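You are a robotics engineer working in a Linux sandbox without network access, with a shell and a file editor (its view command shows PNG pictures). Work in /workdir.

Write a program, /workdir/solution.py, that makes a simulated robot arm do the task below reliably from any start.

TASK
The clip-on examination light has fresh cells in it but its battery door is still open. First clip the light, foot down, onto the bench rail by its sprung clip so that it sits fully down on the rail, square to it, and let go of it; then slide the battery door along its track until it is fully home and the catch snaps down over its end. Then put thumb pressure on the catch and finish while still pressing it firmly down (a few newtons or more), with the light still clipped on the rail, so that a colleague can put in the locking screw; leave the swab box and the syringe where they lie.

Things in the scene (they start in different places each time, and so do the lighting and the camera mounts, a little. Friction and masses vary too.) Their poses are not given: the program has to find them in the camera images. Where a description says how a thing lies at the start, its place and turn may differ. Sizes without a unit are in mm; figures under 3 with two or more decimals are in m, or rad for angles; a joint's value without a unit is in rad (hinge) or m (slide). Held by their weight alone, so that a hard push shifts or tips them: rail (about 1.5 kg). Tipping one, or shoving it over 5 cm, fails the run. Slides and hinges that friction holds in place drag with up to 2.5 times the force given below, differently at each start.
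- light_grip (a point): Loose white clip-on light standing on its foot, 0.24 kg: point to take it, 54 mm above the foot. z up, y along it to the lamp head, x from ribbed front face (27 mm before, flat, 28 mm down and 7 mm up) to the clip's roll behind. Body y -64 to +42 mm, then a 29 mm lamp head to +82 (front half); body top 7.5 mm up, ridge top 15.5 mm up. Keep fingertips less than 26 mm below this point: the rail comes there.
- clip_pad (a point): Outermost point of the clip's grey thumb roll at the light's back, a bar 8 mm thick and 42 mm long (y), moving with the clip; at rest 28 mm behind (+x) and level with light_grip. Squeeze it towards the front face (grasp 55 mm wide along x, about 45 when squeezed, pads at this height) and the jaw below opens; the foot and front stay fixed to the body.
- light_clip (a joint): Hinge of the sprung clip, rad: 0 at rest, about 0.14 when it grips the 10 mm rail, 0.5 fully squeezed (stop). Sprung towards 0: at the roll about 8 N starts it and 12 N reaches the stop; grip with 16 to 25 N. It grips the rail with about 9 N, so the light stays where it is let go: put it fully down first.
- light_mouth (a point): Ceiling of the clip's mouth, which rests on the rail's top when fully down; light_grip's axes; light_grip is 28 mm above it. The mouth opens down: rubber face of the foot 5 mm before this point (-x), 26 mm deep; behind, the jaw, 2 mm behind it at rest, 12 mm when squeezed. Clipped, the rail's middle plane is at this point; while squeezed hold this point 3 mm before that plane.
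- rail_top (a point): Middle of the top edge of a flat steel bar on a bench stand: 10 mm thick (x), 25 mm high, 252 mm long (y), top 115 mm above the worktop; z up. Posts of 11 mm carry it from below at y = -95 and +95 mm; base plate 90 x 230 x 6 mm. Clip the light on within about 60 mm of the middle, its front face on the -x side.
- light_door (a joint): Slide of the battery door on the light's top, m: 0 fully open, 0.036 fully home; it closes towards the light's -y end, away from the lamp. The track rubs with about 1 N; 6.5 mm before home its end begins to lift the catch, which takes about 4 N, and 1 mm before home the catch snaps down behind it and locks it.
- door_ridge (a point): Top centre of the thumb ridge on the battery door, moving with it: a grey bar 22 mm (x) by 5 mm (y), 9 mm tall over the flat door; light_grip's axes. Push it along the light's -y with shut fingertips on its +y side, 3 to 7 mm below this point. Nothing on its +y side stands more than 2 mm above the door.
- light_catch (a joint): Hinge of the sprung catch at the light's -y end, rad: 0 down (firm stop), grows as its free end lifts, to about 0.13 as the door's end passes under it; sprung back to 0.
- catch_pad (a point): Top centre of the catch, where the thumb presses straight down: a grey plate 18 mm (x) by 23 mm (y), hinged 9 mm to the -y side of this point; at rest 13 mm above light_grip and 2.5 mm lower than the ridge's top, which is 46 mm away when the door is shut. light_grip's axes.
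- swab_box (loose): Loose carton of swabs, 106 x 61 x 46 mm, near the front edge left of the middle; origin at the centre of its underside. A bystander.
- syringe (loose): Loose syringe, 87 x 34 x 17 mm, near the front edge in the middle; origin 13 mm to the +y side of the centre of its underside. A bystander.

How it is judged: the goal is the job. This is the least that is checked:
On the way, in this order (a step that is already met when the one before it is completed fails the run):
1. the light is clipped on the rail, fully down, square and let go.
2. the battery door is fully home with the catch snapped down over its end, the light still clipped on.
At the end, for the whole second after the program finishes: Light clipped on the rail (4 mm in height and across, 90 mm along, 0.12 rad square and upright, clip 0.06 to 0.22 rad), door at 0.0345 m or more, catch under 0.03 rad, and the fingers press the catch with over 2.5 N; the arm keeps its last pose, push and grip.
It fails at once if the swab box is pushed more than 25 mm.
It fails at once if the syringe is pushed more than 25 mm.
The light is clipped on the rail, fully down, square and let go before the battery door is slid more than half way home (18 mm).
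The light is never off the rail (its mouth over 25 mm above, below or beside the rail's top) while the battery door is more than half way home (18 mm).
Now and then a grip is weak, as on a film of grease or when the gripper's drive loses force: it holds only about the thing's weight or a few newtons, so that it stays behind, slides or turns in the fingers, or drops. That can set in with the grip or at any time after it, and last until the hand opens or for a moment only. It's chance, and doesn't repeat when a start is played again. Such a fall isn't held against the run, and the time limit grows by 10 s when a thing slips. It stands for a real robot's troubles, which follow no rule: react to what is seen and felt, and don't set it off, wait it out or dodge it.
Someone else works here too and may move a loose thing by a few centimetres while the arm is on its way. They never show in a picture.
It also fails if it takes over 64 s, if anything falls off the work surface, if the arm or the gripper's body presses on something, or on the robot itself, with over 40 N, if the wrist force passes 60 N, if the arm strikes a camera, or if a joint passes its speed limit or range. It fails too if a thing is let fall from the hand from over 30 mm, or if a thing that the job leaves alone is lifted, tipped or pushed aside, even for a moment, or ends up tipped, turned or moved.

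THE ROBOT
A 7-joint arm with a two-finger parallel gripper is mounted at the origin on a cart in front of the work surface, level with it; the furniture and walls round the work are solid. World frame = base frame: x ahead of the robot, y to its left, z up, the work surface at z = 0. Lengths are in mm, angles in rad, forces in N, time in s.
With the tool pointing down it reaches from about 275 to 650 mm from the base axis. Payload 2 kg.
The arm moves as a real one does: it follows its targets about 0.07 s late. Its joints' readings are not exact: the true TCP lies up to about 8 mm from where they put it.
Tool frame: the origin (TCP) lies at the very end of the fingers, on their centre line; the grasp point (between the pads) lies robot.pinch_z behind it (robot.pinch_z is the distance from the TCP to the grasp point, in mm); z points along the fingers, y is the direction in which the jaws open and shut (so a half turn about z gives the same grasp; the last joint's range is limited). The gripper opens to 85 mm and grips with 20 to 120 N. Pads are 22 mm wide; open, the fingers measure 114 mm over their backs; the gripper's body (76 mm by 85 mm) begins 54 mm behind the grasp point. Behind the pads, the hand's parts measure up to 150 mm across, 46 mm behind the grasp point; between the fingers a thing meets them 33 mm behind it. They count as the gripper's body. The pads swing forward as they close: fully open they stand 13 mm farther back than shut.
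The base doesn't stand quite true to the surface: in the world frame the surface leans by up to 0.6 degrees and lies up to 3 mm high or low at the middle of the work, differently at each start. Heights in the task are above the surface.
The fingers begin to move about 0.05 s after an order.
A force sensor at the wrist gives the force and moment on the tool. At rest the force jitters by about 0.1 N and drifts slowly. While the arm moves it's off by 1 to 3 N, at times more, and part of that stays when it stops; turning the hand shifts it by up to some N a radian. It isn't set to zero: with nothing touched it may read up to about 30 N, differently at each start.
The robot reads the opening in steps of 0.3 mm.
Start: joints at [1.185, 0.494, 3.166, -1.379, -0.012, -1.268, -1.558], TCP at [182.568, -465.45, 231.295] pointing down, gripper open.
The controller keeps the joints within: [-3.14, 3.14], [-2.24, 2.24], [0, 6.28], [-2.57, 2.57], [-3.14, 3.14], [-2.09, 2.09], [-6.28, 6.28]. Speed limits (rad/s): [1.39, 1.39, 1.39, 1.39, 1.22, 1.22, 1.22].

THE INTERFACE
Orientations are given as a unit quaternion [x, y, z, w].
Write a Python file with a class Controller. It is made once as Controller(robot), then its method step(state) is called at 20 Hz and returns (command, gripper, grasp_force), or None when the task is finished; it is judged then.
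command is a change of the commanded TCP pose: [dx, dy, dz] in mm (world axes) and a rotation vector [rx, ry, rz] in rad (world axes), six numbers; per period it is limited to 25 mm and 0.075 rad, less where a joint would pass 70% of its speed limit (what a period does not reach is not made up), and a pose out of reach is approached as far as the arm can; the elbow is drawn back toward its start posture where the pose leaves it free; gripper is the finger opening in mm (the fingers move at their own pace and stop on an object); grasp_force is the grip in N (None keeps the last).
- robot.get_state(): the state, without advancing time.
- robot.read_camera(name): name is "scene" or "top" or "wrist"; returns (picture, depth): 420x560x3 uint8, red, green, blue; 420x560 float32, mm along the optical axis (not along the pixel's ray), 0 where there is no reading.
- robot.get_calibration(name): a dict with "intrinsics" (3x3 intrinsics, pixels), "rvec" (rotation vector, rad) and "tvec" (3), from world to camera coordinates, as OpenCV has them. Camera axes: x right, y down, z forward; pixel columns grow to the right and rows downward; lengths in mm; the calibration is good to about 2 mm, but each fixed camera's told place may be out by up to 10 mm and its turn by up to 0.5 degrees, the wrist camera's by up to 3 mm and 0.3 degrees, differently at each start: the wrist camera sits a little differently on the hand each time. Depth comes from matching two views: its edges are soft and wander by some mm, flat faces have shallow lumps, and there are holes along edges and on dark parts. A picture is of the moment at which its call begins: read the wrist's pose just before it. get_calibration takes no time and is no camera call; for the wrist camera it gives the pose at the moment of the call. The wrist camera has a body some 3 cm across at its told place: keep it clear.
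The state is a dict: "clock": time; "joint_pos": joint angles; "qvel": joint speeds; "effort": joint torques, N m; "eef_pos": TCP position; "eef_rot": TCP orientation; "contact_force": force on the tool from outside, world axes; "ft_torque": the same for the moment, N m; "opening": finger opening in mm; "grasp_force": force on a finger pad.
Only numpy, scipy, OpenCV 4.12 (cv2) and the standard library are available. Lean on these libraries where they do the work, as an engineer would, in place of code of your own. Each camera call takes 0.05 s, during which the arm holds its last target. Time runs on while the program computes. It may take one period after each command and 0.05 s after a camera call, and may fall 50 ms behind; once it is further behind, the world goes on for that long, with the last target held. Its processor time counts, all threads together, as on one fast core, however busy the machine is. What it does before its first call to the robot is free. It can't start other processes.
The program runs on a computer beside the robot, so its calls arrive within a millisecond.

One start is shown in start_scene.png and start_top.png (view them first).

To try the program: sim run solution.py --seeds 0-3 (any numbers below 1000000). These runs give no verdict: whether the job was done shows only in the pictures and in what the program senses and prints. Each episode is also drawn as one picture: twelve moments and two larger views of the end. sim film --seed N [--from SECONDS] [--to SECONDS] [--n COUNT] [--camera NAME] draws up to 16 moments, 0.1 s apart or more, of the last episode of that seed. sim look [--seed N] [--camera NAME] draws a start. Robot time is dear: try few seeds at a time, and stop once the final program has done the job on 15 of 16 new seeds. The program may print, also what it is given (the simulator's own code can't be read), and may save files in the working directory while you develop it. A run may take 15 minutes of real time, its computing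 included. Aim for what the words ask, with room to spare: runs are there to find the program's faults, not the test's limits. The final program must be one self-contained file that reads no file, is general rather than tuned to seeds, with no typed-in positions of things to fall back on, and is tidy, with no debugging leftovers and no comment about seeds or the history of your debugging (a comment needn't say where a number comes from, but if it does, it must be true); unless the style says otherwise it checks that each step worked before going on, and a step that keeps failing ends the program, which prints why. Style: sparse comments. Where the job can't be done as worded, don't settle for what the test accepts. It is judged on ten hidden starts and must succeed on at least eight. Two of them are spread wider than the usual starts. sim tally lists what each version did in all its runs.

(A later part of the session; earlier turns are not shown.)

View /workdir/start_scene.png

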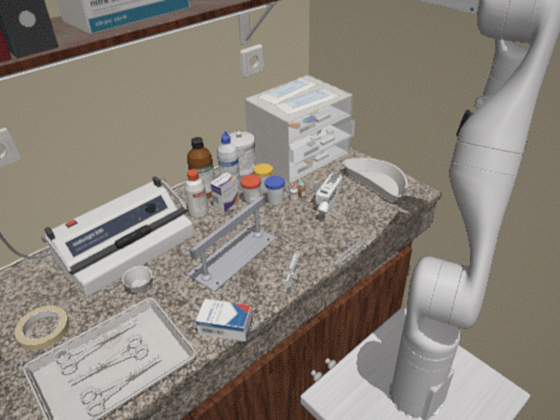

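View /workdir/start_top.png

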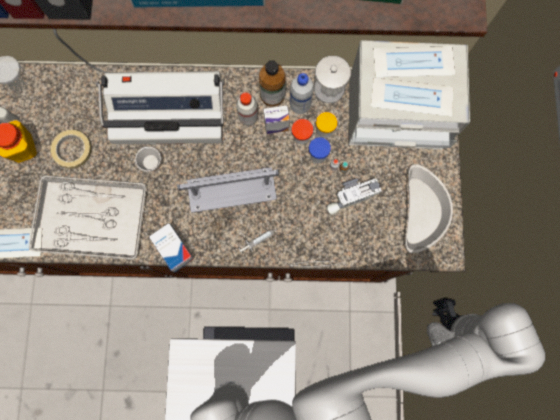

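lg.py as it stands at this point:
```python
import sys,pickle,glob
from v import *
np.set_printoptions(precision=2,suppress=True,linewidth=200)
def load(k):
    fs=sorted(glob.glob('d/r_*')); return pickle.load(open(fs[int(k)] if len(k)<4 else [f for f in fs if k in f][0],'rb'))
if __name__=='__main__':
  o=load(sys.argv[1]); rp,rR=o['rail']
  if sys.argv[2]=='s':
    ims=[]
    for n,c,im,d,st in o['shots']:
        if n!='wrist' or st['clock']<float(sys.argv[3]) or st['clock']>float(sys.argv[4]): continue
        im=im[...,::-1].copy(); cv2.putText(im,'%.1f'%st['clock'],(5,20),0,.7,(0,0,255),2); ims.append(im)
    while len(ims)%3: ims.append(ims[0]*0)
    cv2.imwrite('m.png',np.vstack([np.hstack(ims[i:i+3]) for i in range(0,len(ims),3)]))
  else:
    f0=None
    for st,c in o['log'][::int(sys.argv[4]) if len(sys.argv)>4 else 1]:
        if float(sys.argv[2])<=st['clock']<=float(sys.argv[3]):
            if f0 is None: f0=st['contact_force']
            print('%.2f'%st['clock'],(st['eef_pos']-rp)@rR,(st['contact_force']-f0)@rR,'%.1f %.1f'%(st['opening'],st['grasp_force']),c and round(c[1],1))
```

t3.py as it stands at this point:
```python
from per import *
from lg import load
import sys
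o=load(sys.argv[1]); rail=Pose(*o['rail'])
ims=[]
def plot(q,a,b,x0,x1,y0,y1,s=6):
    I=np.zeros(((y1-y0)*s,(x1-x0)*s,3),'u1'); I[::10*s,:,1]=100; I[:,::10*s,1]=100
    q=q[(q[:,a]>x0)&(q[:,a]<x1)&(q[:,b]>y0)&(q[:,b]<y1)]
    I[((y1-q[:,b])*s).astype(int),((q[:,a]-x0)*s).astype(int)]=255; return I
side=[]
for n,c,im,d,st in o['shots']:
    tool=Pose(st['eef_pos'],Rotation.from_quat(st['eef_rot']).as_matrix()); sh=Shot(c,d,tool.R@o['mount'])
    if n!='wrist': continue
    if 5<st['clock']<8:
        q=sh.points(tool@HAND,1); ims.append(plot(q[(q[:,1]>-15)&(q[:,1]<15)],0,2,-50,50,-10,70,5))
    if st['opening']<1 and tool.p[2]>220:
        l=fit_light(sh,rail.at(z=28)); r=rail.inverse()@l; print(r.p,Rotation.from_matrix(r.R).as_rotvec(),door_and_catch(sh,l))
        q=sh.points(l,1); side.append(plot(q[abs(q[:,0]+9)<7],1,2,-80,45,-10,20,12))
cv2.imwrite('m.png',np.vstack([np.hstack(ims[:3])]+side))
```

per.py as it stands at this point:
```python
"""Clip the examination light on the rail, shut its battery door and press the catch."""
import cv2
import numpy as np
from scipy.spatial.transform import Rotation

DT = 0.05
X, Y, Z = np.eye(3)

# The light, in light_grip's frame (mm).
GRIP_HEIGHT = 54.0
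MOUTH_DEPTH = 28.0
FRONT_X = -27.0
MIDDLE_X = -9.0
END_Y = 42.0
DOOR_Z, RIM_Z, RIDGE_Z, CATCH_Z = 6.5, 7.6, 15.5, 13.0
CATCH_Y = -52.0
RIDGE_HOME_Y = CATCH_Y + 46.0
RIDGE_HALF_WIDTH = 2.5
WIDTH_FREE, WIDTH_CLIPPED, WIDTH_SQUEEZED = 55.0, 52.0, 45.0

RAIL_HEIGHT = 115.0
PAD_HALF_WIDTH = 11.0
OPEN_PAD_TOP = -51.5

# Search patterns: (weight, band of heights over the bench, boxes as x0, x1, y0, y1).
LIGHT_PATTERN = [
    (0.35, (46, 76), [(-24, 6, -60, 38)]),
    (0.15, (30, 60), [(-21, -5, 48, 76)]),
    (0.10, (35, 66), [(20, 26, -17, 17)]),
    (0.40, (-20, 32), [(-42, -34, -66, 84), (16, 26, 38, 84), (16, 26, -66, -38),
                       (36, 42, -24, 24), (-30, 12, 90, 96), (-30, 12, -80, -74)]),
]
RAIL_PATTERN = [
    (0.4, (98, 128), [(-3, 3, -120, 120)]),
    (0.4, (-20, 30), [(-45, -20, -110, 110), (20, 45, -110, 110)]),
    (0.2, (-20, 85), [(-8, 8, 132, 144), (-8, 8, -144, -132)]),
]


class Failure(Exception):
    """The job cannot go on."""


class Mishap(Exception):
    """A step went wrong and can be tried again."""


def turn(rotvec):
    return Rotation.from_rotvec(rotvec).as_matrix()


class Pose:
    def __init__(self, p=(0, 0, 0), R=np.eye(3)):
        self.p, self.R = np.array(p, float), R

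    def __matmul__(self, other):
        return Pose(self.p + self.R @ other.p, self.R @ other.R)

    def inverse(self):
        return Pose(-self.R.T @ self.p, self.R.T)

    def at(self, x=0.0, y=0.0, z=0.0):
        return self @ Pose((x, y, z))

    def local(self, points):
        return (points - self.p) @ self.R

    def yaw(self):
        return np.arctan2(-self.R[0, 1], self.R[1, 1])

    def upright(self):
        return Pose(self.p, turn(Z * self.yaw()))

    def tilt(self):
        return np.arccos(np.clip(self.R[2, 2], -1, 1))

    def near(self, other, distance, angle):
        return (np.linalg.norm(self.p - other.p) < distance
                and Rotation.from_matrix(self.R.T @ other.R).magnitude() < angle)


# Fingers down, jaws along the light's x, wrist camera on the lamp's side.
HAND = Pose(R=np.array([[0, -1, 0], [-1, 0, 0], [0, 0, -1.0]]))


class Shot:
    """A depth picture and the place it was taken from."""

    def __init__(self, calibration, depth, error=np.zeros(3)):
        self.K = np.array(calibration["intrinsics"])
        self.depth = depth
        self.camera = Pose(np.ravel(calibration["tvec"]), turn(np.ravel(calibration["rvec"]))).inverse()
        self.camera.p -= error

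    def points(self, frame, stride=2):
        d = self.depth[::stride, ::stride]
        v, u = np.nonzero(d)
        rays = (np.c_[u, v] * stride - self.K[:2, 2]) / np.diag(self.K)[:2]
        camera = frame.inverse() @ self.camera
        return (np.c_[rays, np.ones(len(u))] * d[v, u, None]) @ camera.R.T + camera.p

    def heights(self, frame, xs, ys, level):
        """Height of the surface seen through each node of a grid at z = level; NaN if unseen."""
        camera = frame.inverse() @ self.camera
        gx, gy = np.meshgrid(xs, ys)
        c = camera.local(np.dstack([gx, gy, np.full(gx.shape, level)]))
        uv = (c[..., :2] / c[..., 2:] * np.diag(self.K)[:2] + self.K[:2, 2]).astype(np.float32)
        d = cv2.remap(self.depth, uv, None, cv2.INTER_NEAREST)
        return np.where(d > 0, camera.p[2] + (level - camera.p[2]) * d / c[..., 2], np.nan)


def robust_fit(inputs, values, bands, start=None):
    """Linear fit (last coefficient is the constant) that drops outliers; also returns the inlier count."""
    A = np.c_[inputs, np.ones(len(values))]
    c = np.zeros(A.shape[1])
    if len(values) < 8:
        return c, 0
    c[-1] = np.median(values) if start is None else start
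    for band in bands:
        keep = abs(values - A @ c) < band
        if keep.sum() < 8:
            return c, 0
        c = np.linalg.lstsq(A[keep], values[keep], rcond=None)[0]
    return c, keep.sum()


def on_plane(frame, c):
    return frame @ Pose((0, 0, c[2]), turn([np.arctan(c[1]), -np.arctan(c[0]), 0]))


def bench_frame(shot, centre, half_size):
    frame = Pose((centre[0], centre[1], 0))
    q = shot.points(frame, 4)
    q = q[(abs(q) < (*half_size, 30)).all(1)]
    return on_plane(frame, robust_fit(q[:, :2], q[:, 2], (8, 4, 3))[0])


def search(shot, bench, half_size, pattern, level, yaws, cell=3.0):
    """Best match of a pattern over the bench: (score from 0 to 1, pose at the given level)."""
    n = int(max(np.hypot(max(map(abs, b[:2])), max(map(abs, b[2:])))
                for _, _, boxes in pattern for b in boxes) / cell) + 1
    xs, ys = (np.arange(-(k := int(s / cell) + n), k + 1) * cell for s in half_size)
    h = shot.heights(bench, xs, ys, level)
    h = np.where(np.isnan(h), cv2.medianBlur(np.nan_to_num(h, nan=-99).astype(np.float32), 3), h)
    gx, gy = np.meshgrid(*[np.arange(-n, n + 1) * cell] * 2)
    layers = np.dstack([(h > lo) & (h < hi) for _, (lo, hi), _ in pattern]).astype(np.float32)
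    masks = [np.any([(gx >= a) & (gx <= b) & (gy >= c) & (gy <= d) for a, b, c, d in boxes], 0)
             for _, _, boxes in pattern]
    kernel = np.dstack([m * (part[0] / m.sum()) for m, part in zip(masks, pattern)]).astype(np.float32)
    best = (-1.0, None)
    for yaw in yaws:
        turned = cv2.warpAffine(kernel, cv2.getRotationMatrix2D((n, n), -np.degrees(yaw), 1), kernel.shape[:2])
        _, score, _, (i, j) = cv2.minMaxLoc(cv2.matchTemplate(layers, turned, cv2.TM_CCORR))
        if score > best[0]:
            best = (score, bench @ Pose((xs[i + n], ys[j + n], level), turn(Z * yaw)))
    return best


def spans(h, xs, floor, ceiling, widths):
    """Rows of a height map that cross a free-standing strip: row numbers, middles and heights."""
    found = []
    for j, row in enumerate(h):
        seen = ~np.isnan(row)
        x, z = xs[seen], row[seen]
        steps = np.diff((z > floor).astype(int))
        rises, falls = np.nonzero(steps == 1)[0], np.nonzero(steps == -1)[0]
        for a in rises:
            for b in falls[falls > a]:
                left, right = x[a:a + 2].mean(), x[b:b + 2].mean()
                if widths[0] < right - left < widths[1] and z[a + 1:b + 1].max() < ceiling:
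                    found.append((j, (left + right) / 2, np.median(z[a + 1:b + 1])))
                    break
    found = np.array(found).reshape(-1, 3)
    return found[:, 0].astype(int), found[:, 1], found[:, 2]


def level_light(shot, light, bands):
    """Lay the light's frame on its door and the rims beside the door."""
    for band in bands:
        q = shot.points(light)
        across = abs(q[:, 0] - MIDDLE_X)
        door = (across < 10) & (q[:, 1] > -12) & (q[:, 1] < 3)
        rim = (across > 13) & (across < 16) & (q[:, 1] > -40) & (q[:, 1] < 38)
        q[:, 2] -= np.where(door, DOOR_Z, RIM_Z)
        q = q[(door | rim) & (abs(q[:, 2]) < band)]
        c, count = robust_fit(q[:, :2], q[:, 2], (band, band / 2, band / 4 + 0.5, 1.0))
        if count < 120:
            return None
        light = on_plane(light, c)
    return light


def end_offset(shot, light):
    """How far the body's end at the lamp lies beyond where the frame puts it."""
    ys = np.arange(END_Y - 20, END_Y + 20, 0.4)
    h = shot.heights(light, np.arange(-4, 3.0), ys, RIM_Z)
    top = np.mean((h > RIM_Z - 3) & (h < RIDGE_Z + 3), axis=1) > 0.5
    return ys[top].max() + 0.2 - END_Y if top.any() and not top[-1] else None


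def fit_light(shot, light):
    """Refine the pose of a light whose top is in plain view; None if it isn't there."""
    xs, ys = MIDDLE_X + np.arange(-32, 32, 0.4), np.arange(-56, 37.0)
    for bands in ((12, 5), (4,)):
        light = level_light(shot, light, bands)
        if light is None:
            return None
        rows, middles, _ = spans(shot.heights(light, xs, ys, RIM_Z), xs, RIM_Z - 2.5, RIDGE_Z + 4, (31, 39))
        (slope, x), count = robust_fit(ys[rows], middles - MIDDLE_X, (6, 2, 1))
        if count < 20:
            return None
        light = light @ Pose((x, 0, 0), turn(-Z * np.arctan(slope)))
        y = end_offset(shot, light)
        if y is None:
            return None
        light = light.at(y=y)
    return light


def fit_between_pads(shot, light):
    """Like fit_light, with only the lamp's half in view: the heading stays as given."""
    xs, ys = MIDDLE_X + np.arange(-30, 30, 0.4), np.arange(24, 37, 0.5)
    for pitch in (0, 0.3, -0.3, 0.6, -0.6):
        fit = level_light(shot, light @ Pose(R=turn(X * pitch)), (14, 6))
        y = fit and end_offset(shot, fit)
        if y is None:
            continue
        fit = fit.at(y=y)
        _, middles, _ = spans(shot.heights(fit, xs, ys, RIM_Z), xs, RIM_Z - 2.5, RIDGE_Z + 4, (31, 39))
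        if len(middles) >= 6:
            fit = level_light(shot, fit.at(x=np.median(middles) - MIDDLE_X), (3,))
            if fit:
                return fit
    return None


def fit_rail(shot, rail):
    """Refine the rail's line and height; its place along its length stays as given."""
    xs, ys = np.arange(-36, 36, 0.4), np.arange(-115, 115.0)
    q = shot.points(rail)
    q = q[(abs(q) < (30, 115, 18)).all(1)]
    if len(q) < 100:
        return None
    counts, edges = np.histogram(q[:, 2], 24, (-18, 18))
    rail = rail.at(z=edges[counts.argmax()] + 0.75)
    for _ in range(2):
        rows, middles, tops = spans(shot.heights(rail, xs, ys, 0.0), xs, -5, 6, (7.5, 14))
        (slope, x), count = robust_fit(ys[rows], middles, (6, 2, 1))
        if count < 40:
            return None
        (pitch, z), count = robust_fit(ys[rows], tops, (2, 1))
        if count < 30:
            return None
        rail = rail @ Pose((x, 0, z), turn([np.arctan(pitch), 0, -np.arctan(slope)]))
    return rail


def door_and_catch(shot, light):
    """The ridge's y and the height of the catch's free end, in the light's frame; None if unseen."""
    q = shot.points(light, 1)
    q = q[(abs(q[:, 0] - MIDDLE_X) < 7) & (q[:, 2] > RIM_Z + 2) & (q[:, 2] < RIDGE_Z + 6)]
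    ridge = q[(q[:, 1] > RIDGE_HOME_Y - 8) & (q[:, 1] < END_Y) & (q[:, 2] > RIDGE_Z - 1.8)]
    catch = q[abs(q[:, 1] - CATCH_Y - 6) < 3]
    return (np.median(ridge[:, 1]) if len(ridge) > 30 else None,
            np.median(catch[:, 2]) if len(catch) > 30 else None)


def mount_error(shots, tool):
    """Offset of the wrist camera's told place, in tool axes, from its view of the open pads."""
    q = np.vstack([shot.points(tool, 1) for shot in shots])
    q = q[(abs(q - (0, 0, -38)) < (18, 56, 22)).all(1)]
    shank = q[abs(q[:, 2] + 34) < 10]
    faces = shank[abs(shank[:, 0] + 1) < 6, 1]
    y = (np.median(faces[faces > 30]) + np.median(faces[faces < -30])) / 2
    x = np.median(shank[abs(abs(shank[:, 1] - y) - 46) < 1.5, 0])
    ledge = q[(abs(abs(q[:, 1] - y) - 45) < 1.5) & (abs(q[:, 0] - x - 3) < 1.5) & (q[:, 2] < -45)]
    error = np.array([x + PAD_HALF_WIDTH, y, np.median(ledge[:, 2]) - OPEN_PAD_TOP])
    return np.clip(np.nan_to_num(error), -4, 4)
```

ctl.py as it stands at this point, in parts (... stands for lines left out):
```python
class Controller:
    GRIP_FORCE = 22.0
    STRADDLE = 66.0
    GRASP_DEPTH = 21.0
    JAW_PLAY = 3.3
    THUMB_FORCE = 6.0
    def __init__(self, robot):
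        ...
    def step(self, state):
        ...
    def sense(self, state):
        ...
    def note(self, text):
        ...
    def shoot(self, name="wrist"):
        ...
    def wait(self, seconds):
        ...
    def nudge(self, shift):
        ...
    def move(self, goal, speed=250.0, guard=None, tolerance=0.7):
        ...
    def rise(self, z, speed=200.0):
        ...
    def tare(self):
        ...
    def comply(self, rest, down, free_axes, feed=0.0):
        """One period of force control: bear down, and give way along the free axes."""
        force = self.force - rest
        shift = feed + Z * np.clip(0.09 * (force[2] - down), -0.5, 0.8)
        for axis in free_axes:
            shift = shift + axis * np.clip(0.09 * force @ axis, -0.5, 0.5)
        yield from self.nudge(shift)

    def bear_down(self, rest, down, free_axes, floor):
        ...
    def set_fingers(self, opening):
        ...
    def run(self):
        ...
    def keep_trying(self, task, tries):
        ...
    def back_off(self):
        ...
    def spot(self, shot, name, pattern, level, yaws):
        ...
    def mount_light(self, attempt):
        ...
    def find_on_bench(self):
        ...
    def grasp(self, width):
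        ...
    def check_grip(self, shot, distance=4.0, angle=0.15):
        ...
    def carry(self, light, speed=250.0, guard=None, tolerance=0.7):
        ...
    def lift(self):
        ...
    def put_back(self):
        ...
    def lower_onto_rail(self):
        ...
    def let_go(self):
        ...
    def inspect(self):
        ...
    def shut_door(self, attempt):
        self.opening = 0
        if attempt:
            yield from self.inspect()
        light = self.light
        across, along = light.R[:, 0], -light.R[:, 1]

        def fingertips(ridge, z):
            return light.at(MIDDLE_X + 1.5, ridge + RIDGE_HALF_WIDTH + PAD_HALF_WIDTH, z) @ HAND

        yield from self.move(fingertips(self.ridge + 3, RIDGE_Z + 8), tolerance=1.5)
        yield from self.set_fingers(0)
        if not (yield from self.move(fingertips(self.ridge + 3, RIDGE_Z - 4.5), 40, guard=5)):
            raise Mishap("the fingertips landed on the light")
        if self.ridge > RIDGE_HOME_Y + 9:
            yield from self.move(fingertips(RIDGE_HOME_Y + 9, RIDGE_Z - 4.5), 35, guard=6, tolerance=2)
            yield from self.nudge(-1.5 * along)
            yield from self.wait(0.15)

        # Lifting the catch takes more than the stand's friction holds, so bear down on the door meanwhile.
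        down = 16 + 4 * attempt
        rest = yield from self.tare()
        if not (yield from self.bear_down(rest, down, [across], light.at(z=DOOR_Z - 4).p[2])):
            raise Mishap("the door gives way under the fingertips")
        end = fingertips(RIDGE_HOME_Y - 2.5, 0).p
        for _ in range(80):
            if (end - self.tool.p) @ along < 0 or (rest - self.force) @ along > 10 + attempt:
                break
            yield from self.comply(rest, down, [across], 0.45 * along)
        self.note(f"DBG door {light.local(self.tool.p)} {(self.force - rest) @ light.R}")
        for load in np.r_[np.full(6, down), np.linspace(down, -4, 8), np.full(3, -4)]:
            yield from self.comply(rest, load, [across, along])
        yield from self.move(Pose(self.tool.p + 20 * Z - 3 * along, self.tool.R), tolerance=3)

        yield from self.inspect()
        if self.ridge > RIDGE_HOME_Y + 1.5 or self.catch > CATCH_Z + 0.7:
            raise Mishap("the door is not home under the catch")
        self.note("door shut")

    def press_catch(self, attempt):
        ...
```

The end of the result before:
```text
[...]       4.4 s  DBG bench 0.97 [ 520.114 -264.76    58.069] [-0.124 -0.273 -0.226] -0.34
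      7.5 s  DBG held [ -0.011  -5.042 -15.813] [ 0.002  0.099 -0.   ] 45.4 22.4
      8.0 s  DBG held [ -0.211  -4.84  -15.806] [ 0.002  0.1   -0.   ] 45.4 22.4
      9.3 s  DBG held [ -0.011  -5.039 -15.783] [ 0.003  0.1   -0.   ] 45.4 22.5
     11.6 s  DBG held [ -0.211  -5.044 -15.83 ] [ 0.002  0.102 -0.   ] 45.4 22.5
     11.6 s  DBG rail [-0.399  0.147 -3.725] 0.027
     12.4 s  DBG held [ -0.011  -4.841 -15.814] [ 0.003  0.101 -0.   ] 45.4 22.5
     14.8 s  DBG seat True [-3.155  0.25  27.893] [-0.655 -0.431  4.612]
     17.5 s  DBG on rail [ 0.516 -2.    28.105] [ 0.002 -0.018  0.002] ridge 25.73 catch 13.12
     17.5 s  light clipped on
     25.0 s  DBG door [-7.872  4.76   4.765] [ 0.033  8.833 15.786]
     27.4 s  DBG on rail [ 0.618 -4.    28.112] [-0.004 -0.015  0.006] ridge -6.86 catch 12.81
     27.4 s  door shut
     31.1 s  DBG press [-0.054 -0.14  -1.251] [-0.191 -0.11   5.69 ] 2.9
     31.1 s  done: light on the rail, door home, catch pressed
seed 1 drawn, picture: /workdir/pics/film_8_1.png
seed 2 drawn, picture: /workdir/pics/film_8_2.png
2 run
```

```bash
cd /workdir; python3 lg.py 071859 21 25.8; python3 lg.py 071859 14 15.4; python3 lg.py 071859 5.9 7.1; python3 t3.py 071859
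```

View /workdir/m.png

View /workdir/pics/film_8_2.png

```text
21.02 [-7.42 16.63 33.09] [0. 0. 0.] 0.0 2.3 0
21.07 [-7.4  16.63 33.04] [-0.48 -0.1   1.1 ] 0.0 2.8 0
21.12 [-7.44 16.63 32.97] [-0.53  0.04  1.97] 0.0 3.2 0
21.18 [-7.47 16.63 32.89] [-0.56  0.07  2.57] 0.0 3.6 0
21.23 [-7.47 16.64 32.84] [-0.87 -0.15  3.38] 0.0 4.1 0
21.27 [-7.47 16.63 32.79] [-0.84  0.14  4.59] 0.0 4.5 0
21.32 [-7.48 16.64 32.74] [-1.    0.01  5.43] 0.0 5.0 0
21.38 [-7.49 16.64 32.68] [-1.23 -0.21  6.35] 0.0 5.4 0
21.43 [-7.49 16.64 32.64] [-1.06 -0.01  7.33] 0.0 5.8 0
21.48 [-7.5  16.64 32.6 ] [-1.03  0.16  7.9 ] 0.0 6.1 0
21.52 [-7.51 16.64 32.58] [-1.03  0.07  8.24] 0.0 6.3 0
21.57 [-7.54 16.64 32.56] [-0.96  0.    8.52] 0.0 6.5 0
21.62 [-7.55 16.64 32.54] [-0.65 -0.1   8.68] 0.0 6.7 0
21.68 [-7.57 16.65 32.52] [-0.44  0.05  9.12] 0.0 6.9 0
21.73 [-7.56 16.65 32.51] [-0.49 -0.22  9.68] 0.0 7.0 0
21.77 [-7.54 16.66 32.52] [-0.02 -0.05  9.61] 0.0 7.2 0
21.82 [-7.55 16.66 32.52] [0.14 0.13 9.92] 0.0 7.3 0
21.88 [-7.55 16.57 32.5 ] [ 0.17  0.22 10.03] -0.0 7.4 0
21.93 [-7.57 16.52 32.5 ] [ 0.1   0.78 10.  ] -0.0 7.6 0
21.98 [-7.58 16.48 32.5 ] [ 0.12  1.38 10.18] -0.0 7.9 0
22.02 [-7.59 16.39 32.49] [ 0.19  1.53 10.46] -0.0 7.9 0
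22.07 [-7.6  16.14 32.49] [ 0.67  1.53 10.63] -0.0 7.9 0
22.12 [-7.62 15.77 32.48] [ 0.6   1.58 10.31] -0.0 8.0 0
22.18 [-7.63 15.36 32.47] [ 0.54  1.71 10.47] -0.0 8.0 0
22.23 [-7.64 14.92 32.46] [ 0.86  1.34 10.95] -0.0 8.1 0
22.27 [-7.65 14.47 32.46] [ 0.94  1.3  11.16] -0.0 8.1 0
22.32 [-7.65 14.02 32.46] [ 0.61  1.57 10.75] -0.0 8.1 0
22.38 [-7.66 13.57 32.45] [ 0.49  1.23 11.09] -0.0 8.1 0
22.43 [-7.68 13.12 32.45] [ 0.75  1.39 10.93] -0.0 8.1 0
22.48 [-7.69 12.67 32.44] [ 0.96  1.58 11.15] -0.0 8.1 0
22.52 [-7.7  12.21 32.44] [ 0.62  1.3  11.39] -0.0 8.1 0
22.57 [-7.71 11.76 32.44] [ 0.95  1.97 11.31] -0.0 8.1 0
22.62 [-7.73 11.32 32.44] [ 0.59  2.02 11.32] -0.0 8.4 0
22.68 [-7.73 11.24 32.45] [ 1.01  2.76 11.29] -0.0 8.5 0
22.73 [-7.75 11.17 32.46] [ 1.19  3.1  11.08] -0.0 8.6 0
22.77 [-7.75 11.1  32.46] [ 1.22  3.67 11.22] -0.0 8.8 0
22.82 [-7.75 11.05 32.46] [ 1.08  3.6  11.34] -0.0 8.8 0
22.88 [-7.75 10.85 32.46] [ 1.03  3.86 11.54] -0.0 8.9 0
22.93 [-7.76 10.59 32.47] [ 1.15  4.25 11.48] -0.0 9.0 0
22.98 [-7.78 10.33 32.46] [ 1.12  4.44 11.34] -0.0 9.0 0
23.02 [-7.78 10.06 32.47] [ 0.89  4.7  11.35] -0.0 9.1 0
23.07 [-7.79  9.78 32.47] [ 0.9   5.16 11.43] -0.0 9.2 0
23.12 [-7.8   9.5  32.47] [ 0.78  4.63 11.07] -0.0 9.1 0
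23.18 [-7.81  9.08 32.47] [ 1.4   3.97 11.23] -0.0 8.9 0
23.23 [-7.82  8.3  32.45] [ 1.47  2.89 11.3 ] -0.0 8.6 0
23.27 [-7.82  7.26 32.45] [ 0.81  2.67 11.52] -0.0 8.5 0
23.32 [-7.83  6.2  32.44] [ 0.36  1.42 11.45] -0.0 8.1 0
23.38 [-7.87  4.83 32.4 ] [ 0.93  0.93 11.49] -0.0 8.6 0
23.43 [-7.89  4.7  32.41] [ 1.28  3.   11.24] -0.0 9.0 0
23.48 [-7.89  4.67 32.42] [ 1.3   3.33 11.09] -0.0 9.1 0
23.52 [-7.89  4.63 32.42] [ 1.18  3.88 11.37] -0.0 9.3 0
23.57 [-7.89  4.61 32.42] [ 1.16  4.34 11.57] -0.0 9.5 0
23.62 [-7.89  4.57 32.43] [ 1.13  4.65 11.58] -0.0 9.6 0
23.68 [-7.9   4.54 32.43] [ 1.    5.18 11.51] -0.0 9.8 0
23.73 [-7.91  4.51 32.44] [ 1.02  5.7  11.21] -0.0 9.9 0
23.77 [-7.91  4.47 32.45] [ 1.23  6.14 11.49] -0.0 10.1 0
23.82 [-7.93  4.45 32.45] [ 1.53  6.36 11.47] -0.0 10.2 0
23.88 [-7.93  4.41 32.46] [ 1.22  7.1  11.59] -0.0 10.4 0
23.93 [-7.95  4.38 32.46] [ 1.04  7.38 11.53] -0.0 10.5 0
23.98 [-7.96  4.35 32.47] [ 1.24  7.89 11.49] -0.0 10.7 0
24.02 [-7.97  4.31 32.47] [ 1.16  8.49 11.43] -0.0 10.8 0
24.07 [-7.98  4.28 32.48] [ 0.84  8.77 11.52] -0.0 11.0 0
24.12 [-7.98  4.22 32.48] [ 1.04  8.26 11.59] -0.0 10.8 0
24.18 [-7.96  3.73 32.48] [ 1.14  8.02 12.  ] -0.0 10.7 0
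24.23 [-7.95  3.07 32.47] [ 1.15  7.94 11.38] -0.0 10.6 0
24.27 [-7.95  2.49 32.48] [ 1.6   7.07 11.64] -0.0 10.4 0
24.32 [-7.93  2.34 32.47] [ 1.42  7.22 11.37] -0.0 10.4 0
24.38 [-7.93  2.39 32.47] [ 1.36  6.26 11.25] -0.0 10.1 0
24.43 [-7.91  2.43 32.46] [ 1.41  5.64 11.13] -0.0 9.9 0
24.48 [-7.89  2.46 32.44] [ 1.31  5.09 11.22] -0.0 9.7 0
24.52 [-7.88  2.5  32.43] [ 1.5   4.82 11.12] -0.0 9.6 0
24.57 [-7.87  2.53 32.42] [ 1.2   4.23 11.31] -0.0 9.5 0
24.62 [-7.89  2.56 32.43] [ 1.22  4.17 10.94] -0.0 9.3 0
24.68 [-7.93  2.58 32.49] [1.83 3.71 9.69] -0.0 8.8 0
24.73 [-8.    2.6  32.56] [2.4  3.45 8.27] -0.0 8.2 0
24.77 [-8.11  2.62 32.63] [3.03 2.98 6.29] -0.0 7.7 0
24.82 [-8.25  2.63 32.7 ] [3.01 2.79 4.48] -0.0 7.1 0
24.88 [-8.38  2.64 32.78] [3.2  2.29 2.96] -0.0 6.2 0
24.93 [-8.52  2.64 32.85] [3.41 2.18 1.39] -0.0 5.3 0
24.98 [-8.67  2.63 32.93] [ 3.72  1.77 -0.35] -0.0 4.3 0
25.02 [-8.81  2.63 33.01] [ 3.97  1.75 -1.22] -0.0 3.3 0
25.07 [-8.93  2.63 33.06] [ 3.85  1.58 -2.11] 0.0 2.6 0
25.12 [-9.03  2.62 33.15] [ 3.94  1.51 -3.37] 0.0 1.9 0
25.18 [-9.32  2.63 33.37] [ 3.84  1.29 -5.13] 0.0 0.8 0
25.23 [-10.01   2.65  34.28] [ 2.4   0.63 -5.8 ] 0.0 0.5 0
25.27 [-10.69   2.71  36.41] [ 1.93  0.19 -5.39] 0.0 0.2 0
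25.32 [-11.06   2.78  39.58] [ 1.81 -0.37 -4.36] 0.0 0.0 0
25.38 [-11.11   2.99  43.22] [ 1.17  0.24 -4.64] 0.0 0.0 0
25.43 [-11.04   3.34  46.69] [ 1.   -0.04 -3.68] 0.0 0.0 0
25.48 [-10.91   3.67  49.41] [ 1.77 -0.23 -3.82] 0.0 0.0 0
25.52 [-10.77   3.88  50.93] [ 1.67 -0.32 -4.34] 0.0 0.0 0
25.57 [-10.73   3.93  51.34] [ 1.61 -0.23 -4.46] 0.0 0.0 0
25.62 [-10.8    3.9   51.21] [ 1.77 -0.42 -4.87] 0.0 0.0 0
25.68 [-10.91   3.86  51.  ] [ 1.74 -0.41 -4.94] 0.0 0.0 0
25.73 [-10.9    3.89  50.88] [ 1.78 -0.35 -4.89] 0.0 0.0 0
25.77 [-10.66   4.16  51.1 ] [ 1.37 -0.19 -5.01] 0.0 0.0 0
14.03 [-6.35 -0.53 11.67] [0. 0. 0.] 45.4 22.8 0
14.07 [-6.35 -0.53 11.67] [-0.09  0.33  0.25] 45.4 22.8 46.0
14.12 [-6.34 -0.53 11.65] [-0.64  0.27  0.62] 45.4 22.8 46.7
14.18 [-6.15 -0.53 11.49] [-0.63  0.22  0.74] 46.0 14.2 47.3
14.22 [-5.86 -0.52 11.27] [-0.71  0.15  0.36] 46.6 13.9 47.9
14.28 [-5.56 -0.54 11.06] [-0.56  0.14 -0.26] 47.3 13.5 48.6
14.32 [-5.26 -0.54 10.85] [-0.82  0.2  -0.43] 47.9 13.2 49.2
14.38 [-4.95 -0.54 10.61] [-0.99  0.1  -0.39] 48.5 13.1 49.8
14.43 [-4.63 -0.55 10.37] [-0.79  0.02 -0.89] 49.1 12.9 50.5
14.47 [-4.26 -0.55 10.14] [-0.57  0.44 -1.68] 49.8 12.0 51.1
14.53 [-3.53 -0.55  9.96] [ 0.98  0.32 -2.9 ] 50.4 10.1 51.7
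14.57 [-2.76 -0.55  9.8 ] [ 1.64  0.47 -3.19] 51.0 9.0 52.4
14.62 [-1.98 -0.55  9.67] [ 0.8   0.3  -1.44] 51.6 8.1 53.0
14.68 [-1.69 -0.56  9.42] [ 0.39  0.07 -1.04] 52.3 1.2 66.0
14.72 [-1.29 -0.57  9.22] [ 1.17  0.   -2.38] 52.9 0.3 66.0
14.78 [-1.19 -0.56  9.08] [ 0.52  0.04 -1.96] 58.8 0.0 66.0
14.82 [-1.28 -0.55  9.06] [ 0.35 -0.18 -1.6 ] 65.1 0.0 66.0
14.88 [-1.33 -0.54  9.09] [ 0.43  0.04 -1.8 ] 66.0 0.0 66.0
14.93 [-1.35 -0.55  9.12] [ 0.3  -0.06 -1.78] 66.0 0.0 66.0
14.97 [-1.36 -0.55  9.15] [ 0.38  0.04 -1.71] 66.0 0.0 66.0
15.03 [-1.4  -0.53  9.23] [ 0.39 -0.23 -2.19] 66.0 0.0 66.0
15.07 [-1.52 -0.54  9.88] [ 0.58 -0.01 -2.5 ] 66.0 0.0 66.0
15.12 [-1.73 -0.55 11.78] [ 0.13 -0.26 -2.89] 66.0 0.0 66.0
15.18 [-1.88 -0.56 15.21] [ 0.25 -0.19 -3.27] 66.0 0.0 66.0
15.22 [-1.93 -0.58 19.92] [ 0.23 -0.06 -3.29] 66.0 0.0 66.0
15.28 [-1.91 -0.55 25.54] [ 0.01  0.86 -2.69] 66.0 0.0 66.0
15.32 [-1.85 -0.54 31.68] [ 0.56 -0.21 -2.97] 66.0 0.0 66.0
15.38 [-1.78 -0.55 37.92] [ 1.5  -1.16 -2.36] 66.0 0.0 66.0
5.92 [ -53.65 -213.97  -82.66] [0. 0. 0.] 66.0 0.0 66.0
5.97 [ -53.66 -213.98  -82.84] [-0.02 -0.14  0.59] 66.0 0.0 66.0
6.03 [ -53.58 -213.99  -82.72] [ 0.18 -0.27  0.59] 66.0 0.0 66.0
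6.08 [ -53.49 -214.02  -82.57] [ 0.32 -0.39  1.01] 66.0 0.0 56.0
6.17 [ -53.4  -214.07  -82.38] [ 0.11 -0.22  0.72] 66.0 0.0 56.0
6.22 [ -53.38 -214.08  -82.34] [ 0.33 -0.08  0.65] 60.1 0.0 56.0
6.28 [ -53.38 -214.09  -82.32] [ 0.02 -0.23  1.11] 56.0 0.2 56.0
6.33 [ -53.41 -214.1   -82.31] [ 0.02 -0.21  0.69] 56.0 0.1 56.0
6.38 [ -53.44 -214.11  -82.32] [-0.11 -0.05  0.75] 56.0 0.1 56.0
6.42 [ -53.45 -214.1   -82.32] [ 0.16 -0.11  0.82] 56.0 0.1 53.8
6.47 [ -53.51 -214.15  -82.28] [ 0.56 -0.24  0.36] 56.0 0.0 52.5
6.53 [ -53.85 -214.22  -81.84] [ 0.68 -0.29 -1.01] 54.1 9.8 51.2
6.58 [ -54.07 -214.24  -81.19] [ 0.51  0.08 -1.22] 52.6 10.5 50.0
6.62 [ -54.46 -214.28  -80.65] [ 1.24 -0.16 -1.38] 51.6 11.0 48.8
6.67 [ -54.97 -214.37  -80.16] [ 0.86 -0.57 -1.16] 50.4 11.5 47.5
6.72 [ -55.56 -214.46  -79.71] [ 0.89 -0.83 -0.75] 49.1 11.9 46.2
6.78 [ -56.2  -214.58  -79.3 ] [ 0.82 -0.23 -1.26] 47.9 12.2 45.0
6.83 [ -56.89 -214.7   -78.94] [ 0.9  -0.16 -1.49] 46.6 12.6 0
6.88 [ -57.62 -214.82  -78.67] [ 0.92 -0.24 -0.95] 45.4 20.5 0
6.92 [ -58.   -214.93  -78.69] [ 0.77 -0.03  0.21] 45.4 22.6 0
6.97 [ -58.01 -214.93  -78.69] [ 0.82 -0.16  0.43] 45.4 22.7 0
7.03 [ -58.01 -214.91  -78.7 ] [ 0.82 -0.06  0.61] 45.4 22.7 0
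[-0.13 -4.4  28.  ] [ 0.   -0.01  0.  ] (np.float64(-7.070718632407594), np.float64(13.004211180208301))
```

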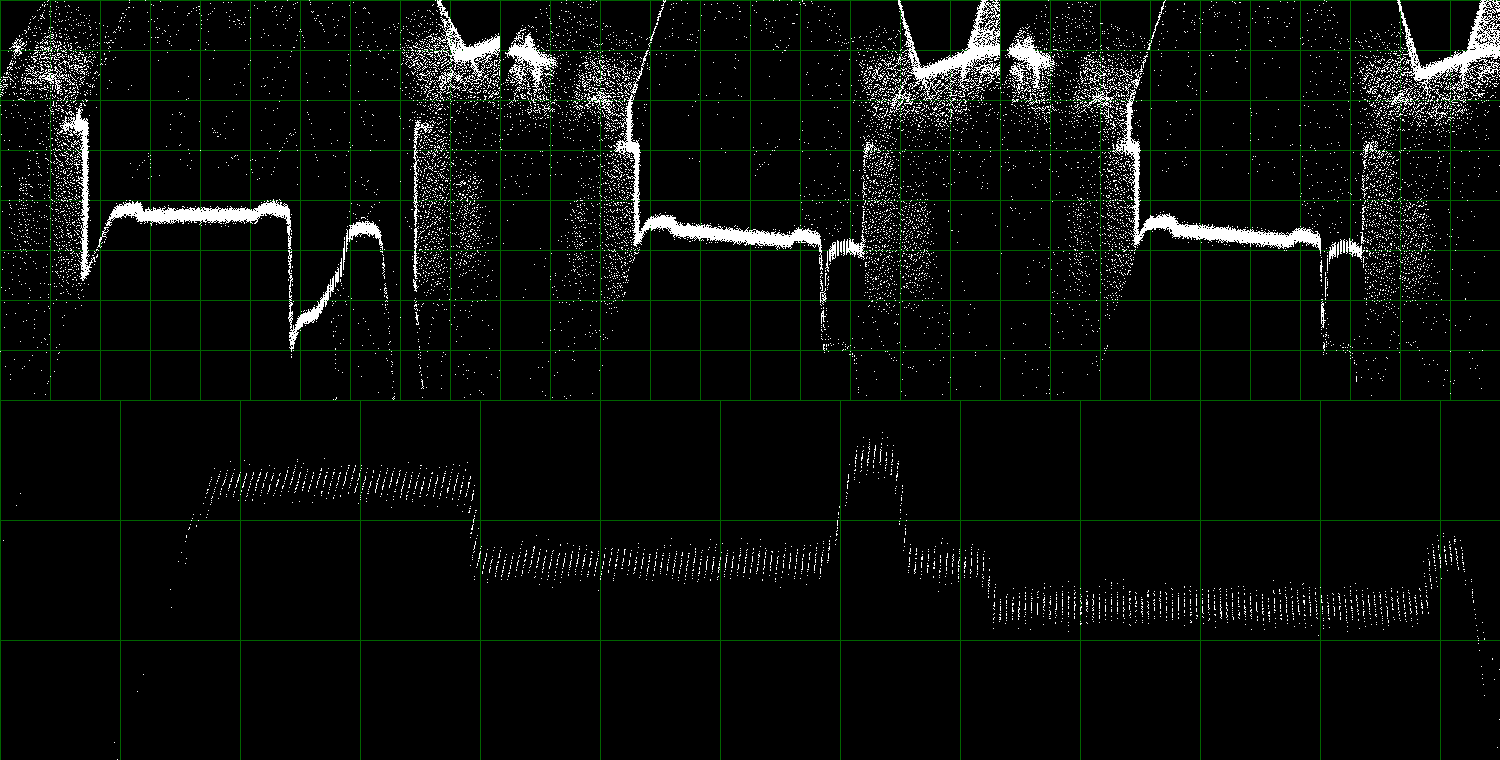

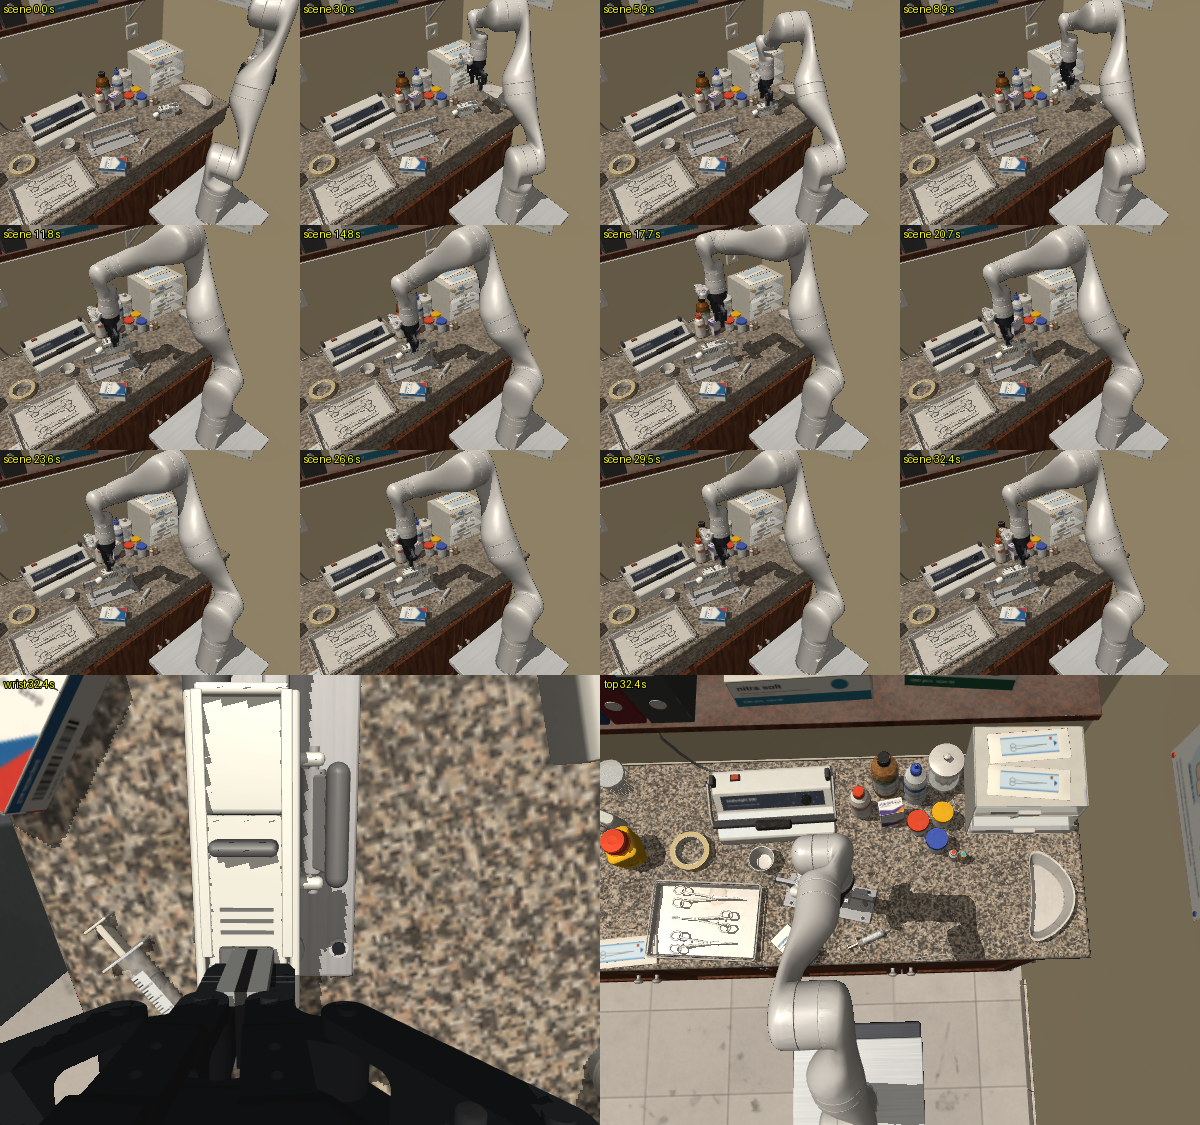

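```bash
cd /workdir; python3 - <<'E'
s=open('per.py').read()
s=s.replace("CATCH_Y = -52.0","CATCH_Y = -53.0").replace("OPEN_PAD_TOP = -51.5","OPEN_PAD_TOP = -50.7")
open('per.py','w').write(s)
s=open('ctl.py').read()
s=s.replace('''        end = fingertips(RIDGE_HOME_Y - 2.5, 0).p
        for _ in range(80):
            if (end - self.tool.p) @ along < 0 or (rest - self.force) @ along > 10 + attempt:
                break
''','''        home = fingertips(RIDGE_HOME_Y, 0).p
        for _ in range(80):
            to_go, push = (home - self.tool.p) @ along, (rest - self.force) @ along
            if to_go < -2.5 or push > 10 + attempt or (to_go < 1.5 and push > 5.5 + 2 * attempt):
                break
''')
s=s.replace("np.r_[np.full(6, down), np.linspace(down, -4, 8), np.full(3, -4)]","np.r_[np.full(3, down), np.linspace(down, -3, 15), np.full(2, -3)]")
s=s.replace("np.clip(0.09 * force @ axis","np.clip(0.12 * force @ axis")
open('ctl.py','w').write(s)
E
cat per.py ctl.py dbg.py > dev.py; sim run dev.py --seeds 3-10 > o.txt; grep -v 'drawn' o.txt | awk '/DBG held/{if(h++)next} /^seed/{h=0} {print}'
```

```text
seed 3: ran (30.32 s, 0.72 s of it while the program computed)
  peaks (forces smoothed over 0.04 s; joint_speed as a share of its limit): {'wrist_N': 17.29, 'joint_speed': 0.7}; upsets: ['light was moved 25 mm at 1.7 s']
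  printed:
    d/r_1799214157377.pkl
      0.1 s  DBG rail 0.90 [503.159 -86.837 119.53 ]
      0.1 s  DBG light 0.97 [ 470.604 -305.923   58.601]
      3.6 s  DBG bench 0.92 [ 465.996 -279.375   55.104] [-4.608 26.548 -3.497] -0.50
      4.3 s  DBG bench 0.98 [ 466.799 -278.271   55.179] [0.802 1.104 0.075] -0.50
      7.4 s  DBG held [ -0.433  -5.009 -15.939] [ 0.001  0.093 -0.   ] 45.4 24.0
     10.5 s  DBG rail [ 7.79   0.464 -2.071] 0.004
     13.8 s  DBG seat True [-3.065 -0.153 28.024] [-0.469  0.17   4.628]
     16.5 s  DBG on rail [-0.825 -3.2   27.687] [ 0.003 -0.009 -0.001] ridge 25.75 catch 13.04
     16.5 s  light clipped on
     22.9 s  DBG door [-8.057  7.971  5.811] [-0.218  5.969 16.202]
     25.5 s  DBG on rail [-0.895 -3.2   27.666] [-0.    -0.014 -0.001] ridge -6.55 catch 12.84
     25.5 s  door shut
     29.0 s  DBG press [-0.014  0.069 -0.117] [0.004 0.189 5.63 ] 2.9
     29.0 s  done: light on the rail, door home, catch pressed
seed 4: ran (29.96 s, 0.76 s of it while the program computed)
  peaks (forces smoothed over 0.04 s; joint_speed as a share of its limit): {'wrist_N': 16.75, 'joint_speed': 0.69}
  printed:
    d/r_1799214157539.pkl
      0.1 s  DBG rail 0.90 [484.287 -48.057 107.389]
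      0.1 s  DBG light 0.95 [ 453.605 -267.027   46.62 ]
      2.8 s  DBG bench 0.96 [ 470.161 -273.634   62.429] [16.556 -6.607 15.809] 0.03
      3.5 s  DBG bench 0.98 [ 470.191 -273.667   62.321] [ 0.03  -0.033 -0.108] 0.03
      6.6 s  DBG held [ -0.489  -5.002 -15.725] [ 0.     0.099 -0.   ] 45.4 22.4
     10.0 s  DBG rail [12.482 -3.282 15.169] 0.027
     13.2 s  DBG seat True [-3.164  0.121 27.858] [-0.345 -0.232  4.635]
     15.9 s  DBG on rail [-0.075 -2.4   28.054] [-0.003 -0.026 -0.003] ridge 25.17 catch 12.84
     15.9 s  light clipped on
     22.5 s  DBG door [-7.946  7.352  5.348] [ 0.048  5.741 15.894]
     25.2 s  DBG on rail [-0.344 -2.799 28.035] [-0.001 -0.021  0.   ] ridge -6.54 catch 12.93
     25.2 s  door shut
     28.7 s  DBG press [-0.03   0.09  -0.659] [-0.123  0.008  5.72 ] 2.7
     28.7 s  done: light on the rail, door home, catch pressed
seed 5: ran (29.71 s, 0.76 s of it while the program computed)
  peaks (forces smoothed over 0.04 s; joint_speed as a share of its limit): {'wrist_N': 16.99, 'joint_speed': 0.66}
  printed:
    d/r_1799214157378.pkl
      0.1 s  DBG rail 0.88 [471.517 -36.974 113.597]
      0.1 s  DBG light 0.96 [ 510.237 -336.446   49.887]
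      2.9 s  DBG bench 0.97 [ 521.071 -338.626   56.456] [10.834 -2.179  6.57 ] -0.13
      6.0 s  DBG held [ -0.448  -5.063 -15.743] [ 0.003  0.105 -0.   ] 45.4 22.6
      9.9 s  DBG rail [ 7.163 -0.764  5.64 ] -0.017
     13.0 s  DBG seat True [-3.163 -0.005 27.826] [-0.605 -0.298  4.652]
     15.7 s  DBG on rail [-0.048 -2.    27.901] [ 0.001 -0.017  0.002] ridge 25.02 catch 12.73
     15.7 s  light clipped on
     22.2 s  DBG door [-7.772  7.126  5.544] [ 0.08   5.922 15.871]
     24.9 s  DBG on rail [-0.059 -2.8   27.912] [-0.005 -0.017  0.001] ridge -6.43 catch 12.54
     24.9 s  door shut
     28.4 s  DBG press [ 0.051  0.068 -0.579] [-0.173 -0.079  5.807] 2.9
     28.4 s  done: light on the rail, door home, catch pressed
seed 6: ran (29.56 s, 0.76 s of it while the program computed)
  peaks (forces smoothed over 0.04 s; joint_speed as a share of its limit): {'wrist_N': 16.82, 'joint_speed': 0.67}
  printed:
    d/r_1799214157599.pkl
      0.1 s  DBG rail 0.91 [465.877 -26.891 122.816]
      0.1 s  DBG light 0.95 [ 552.41  -185.949   61.306]
      3.5 s  DBG bench 0.97 [ 562.146 -181.291   60.788] [ 9.736  4.658 -0.517] -0.08
      6.6 s  DBG held [ -0.482  -5.141 -15.729] [ 0.002  0.102 -0.   ] 45.4 22.5
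      9.8 s  DBG rail [ 5.476 -0.551 -0.888] 0.042
     13.0 s  DBG seat True [-3.006  0.014 27.83 ] [-0.282 -0.041  4.563]
     15.7 s  DBG on rail [-0.576 -2.4   27.809] [ 0.    -0.007 -0.002] ridge 28.24 catch 12.76
     15.7 s  light clipped on
     22.3 s  DBG door [-7.799  7.277  5.745] [-0.011  5.658 15.941]
     24.9 s  DBG on rail [-0.621 -2.8   27.823] [ 0.002 -0.011 -0.001] ridge -6.75 catch 12.93
     24.9 s  door shut
     28.3 s  DBG press [ 0.061  0.033 -0.176] [-0.173  0.07   5.704] 2.8
     28.3 s  done: light on the rail, door home, catch pressed
seed 7: ran (30.66 s, 0.76 s of it while the program computed)
  peaks (forces smoothed over 0.04 s; joint_speed as a share of its limit): {'wrist_N': 16.8, 'joint_speed': 0.7}
  printed:
    d/r_1799214205747.pkl
      0.1 s  DBG rail 0.89 [508.774  61.922 120.175]
      0.1 s  DBG light 0.95 [ 434.433 -114.498   56.739]
      3.3 s  DBG bench 0.97 [ 439.56  -111.577   59.058] [5.127 2.921 2.319] 0.55
      6.4 s  DBG held [ -1.038  -5.259 -15.726] [ 0.002  0.102 -0.   ] 45.4 24.3
     10.5 s  DBG rail [ 5.751 -0.835  2.289] -0.007
     13.7 s  DBG seat True [-3.178  0.2   28.03 ] [-0.497 -0.488  4.553]
     16.4 s  DBG on rail [ 0.22  -2.    27.862] [-0.001 -0.004 -0.003] ridge 26.21 catch 12.87
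     16.4 s  light clipped on
     23.1 s  DBG door [-7.867  7.204  5.737] [ 0.254  5.799 15.455]
     25.8 s  DBG on rail [ 0.153 -1.999 27.883] [ 0.002 -0.002  0.   ] ridge -7.36 catch 12.98
     25.8 s  door shut
     29.4 s  DBG press [-0.007  0.01  -0.094] [-0.186  0.023  5.842] 2.9
     29.4 s  done: light on the rail, door home, catch pressed
seed 8: ran (30.6 s, 0.6 s of it while the program computed)
  peaks (forces smoothed over 0.04 s; joint_speed as a share of its limit): {'wrist_N': 17.06, 'joint_speed': 0.7}; upsets: ['light was moved 16 mm at 2.2 s']
  printed:
    d/r_1799214206688.pkl
      0.1 s  DBG rail 0.92 [486.785  77.867 120.556]
      0.1 s  DBG light 0.96 [ 453.368 -252.062   59.402]
      2.7 s  DBG bench 0.92 [ 470.564 -232.881   58.613] [17.196 19.182 -0.789] -0.09
      3.4 s  DBG bench 0.97 [ 471.463 -231.875   58.632] [0.899 1.006 0.019] -0.10
      6.5 s  DBG held [ -0.872  -5.082 -15.742] [ 0.001  0.102 -0.   ] 45.4 24.1
     10.3 s  DBG rail [ 8.627  1.573 -0.996] 0.008
     13.6 s  DBG seat True [-2.79  -0.024 27.51 ] [-0.5   -0.075  4.537]
     16.3 s  DBG on rail [-0.202 -2.4   27.635] [ 0.001 -0.015 -0.005] ridge 27.01 catch 12.96
     16.3 s  light clipped on
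     23.0 s  DBG door [-7.859  7.     5.411] [-0.038  5.745 16.062]
     25.6 s  DBG on rail [-0.297 -2.399 27.65 ] [-0.006 -0.018 -0.003] ridge -7.34 catch 12.60
     25.6 s  door shut
     29.3 s  DBG press [ 0.206  0.165 -0.781] [-0.037  0.031  5.739] 2.9
     29.3 s  done: light on the rail, door home, catch pressed
seed 9: ran (30.93 s, 0.78 s of it while the program computed)
  peaks (forces smoothed over 0.04 s; joint_speed as a share of its limit): {'wrist_N': 17.14, 'joint_speed': 0.7}; upsets: ['light was moved 22 mm at 2.5 s']
  printed:
    d/r_1799214207949.pkl
      0.1 s  DBG rail 0.92 [501.558  12.433 113.416]
      0.1 s  DBG light 0.95 [ 504.263 -212.796   53.25 ]
      3.2 s  DBG bench 0.98 [ 483.073 -223.476   58.071] [-21.19  -10.68    4.821] 0.54
      3.9 s  DBG bench 0.97 [ 482.81  -223.678   58.205] [-0.263 -0.202  0.134] 0.53
      7.0 s  DBG held [ -0.588  -5.154 -15.845] [ 0.004  0.096 -0.001] 45.4 24.1
     10.8 s  DBG rail [-2.824 -0.5    4.839] 0.001
     14.0 s  DBG seat True [-3.327 -0.06  27.89 ] [-0.3    0.212  4.544]
     16.7 s  DBG on rail [-0.317 -2.    28.082] [ 0.003 -0.013  0.002] ridge 28.51 catch 12.99
     16.7 s  light clipped on
     23.4 s  DBG door [-7.922  7.015  5.398] [-0.072  5.604 16.131]
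     26.1 s  DBG on rail [-0.321 -2.    28.077] [-0.002 -0.012 -0.004] ridge -7.37 catch 12.74
     26.1 s  door shut
     29.6 s  DBG press [-0.05  -0.014 -0.409] [-0.073  0.108  5.928] 2.9
     29.6 s  done: light on the rail, door home, catch pressed
seed 10: ran (21.41 s, 0.71 s of it while the program computed)
  peaks (forces smoothed over 0.04 s; joint_speed as a share of its limit): {'wrist_N': 23.38, 'joint_speed': 0.4}
  printed:
    d/r_1799214207865.pkl
      0.1 s  DBG rail 0.92 [486.846 -22.277 115.377]
      0.1 s  DBG light 0.94 [ 438.393 -180.593   52.972]
      3.0 s  DBG bench 0.97 [ 445.018 -184.568   59.741] [ 6.626 -3.975  6.769] 0.65
      4.7 s  touched something beside the light
      6.2 s  DBG bench 0.96 [ 444.829 -184.055   59.611] [-0.07  -0.896  0.227] 0.65
      7.9 s  touched something beside the light
      9.8 s  DBG bench 0.96 [ 445.094 -184.455   59.52 ] [ 0.267 -1.402  0.106] 0.65
     11.5 s  touched something beside the light
     13.4 s  DBG bench 0.97 [ 445.145 -184.771   59.547] [ 0.483 -1.994  0.174] 0.65
     15.1 s  touched something beside the light
     17.0 s  DBG bench 0.97 [ 445.176 -184.619   59.586] [ 0.34  -1.62   0.226] 0.65
     18.7 s  touched something beside the light
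     20.1 s  giving up: mount_light failed 5 times; last, touched something beside the light
8 run
```

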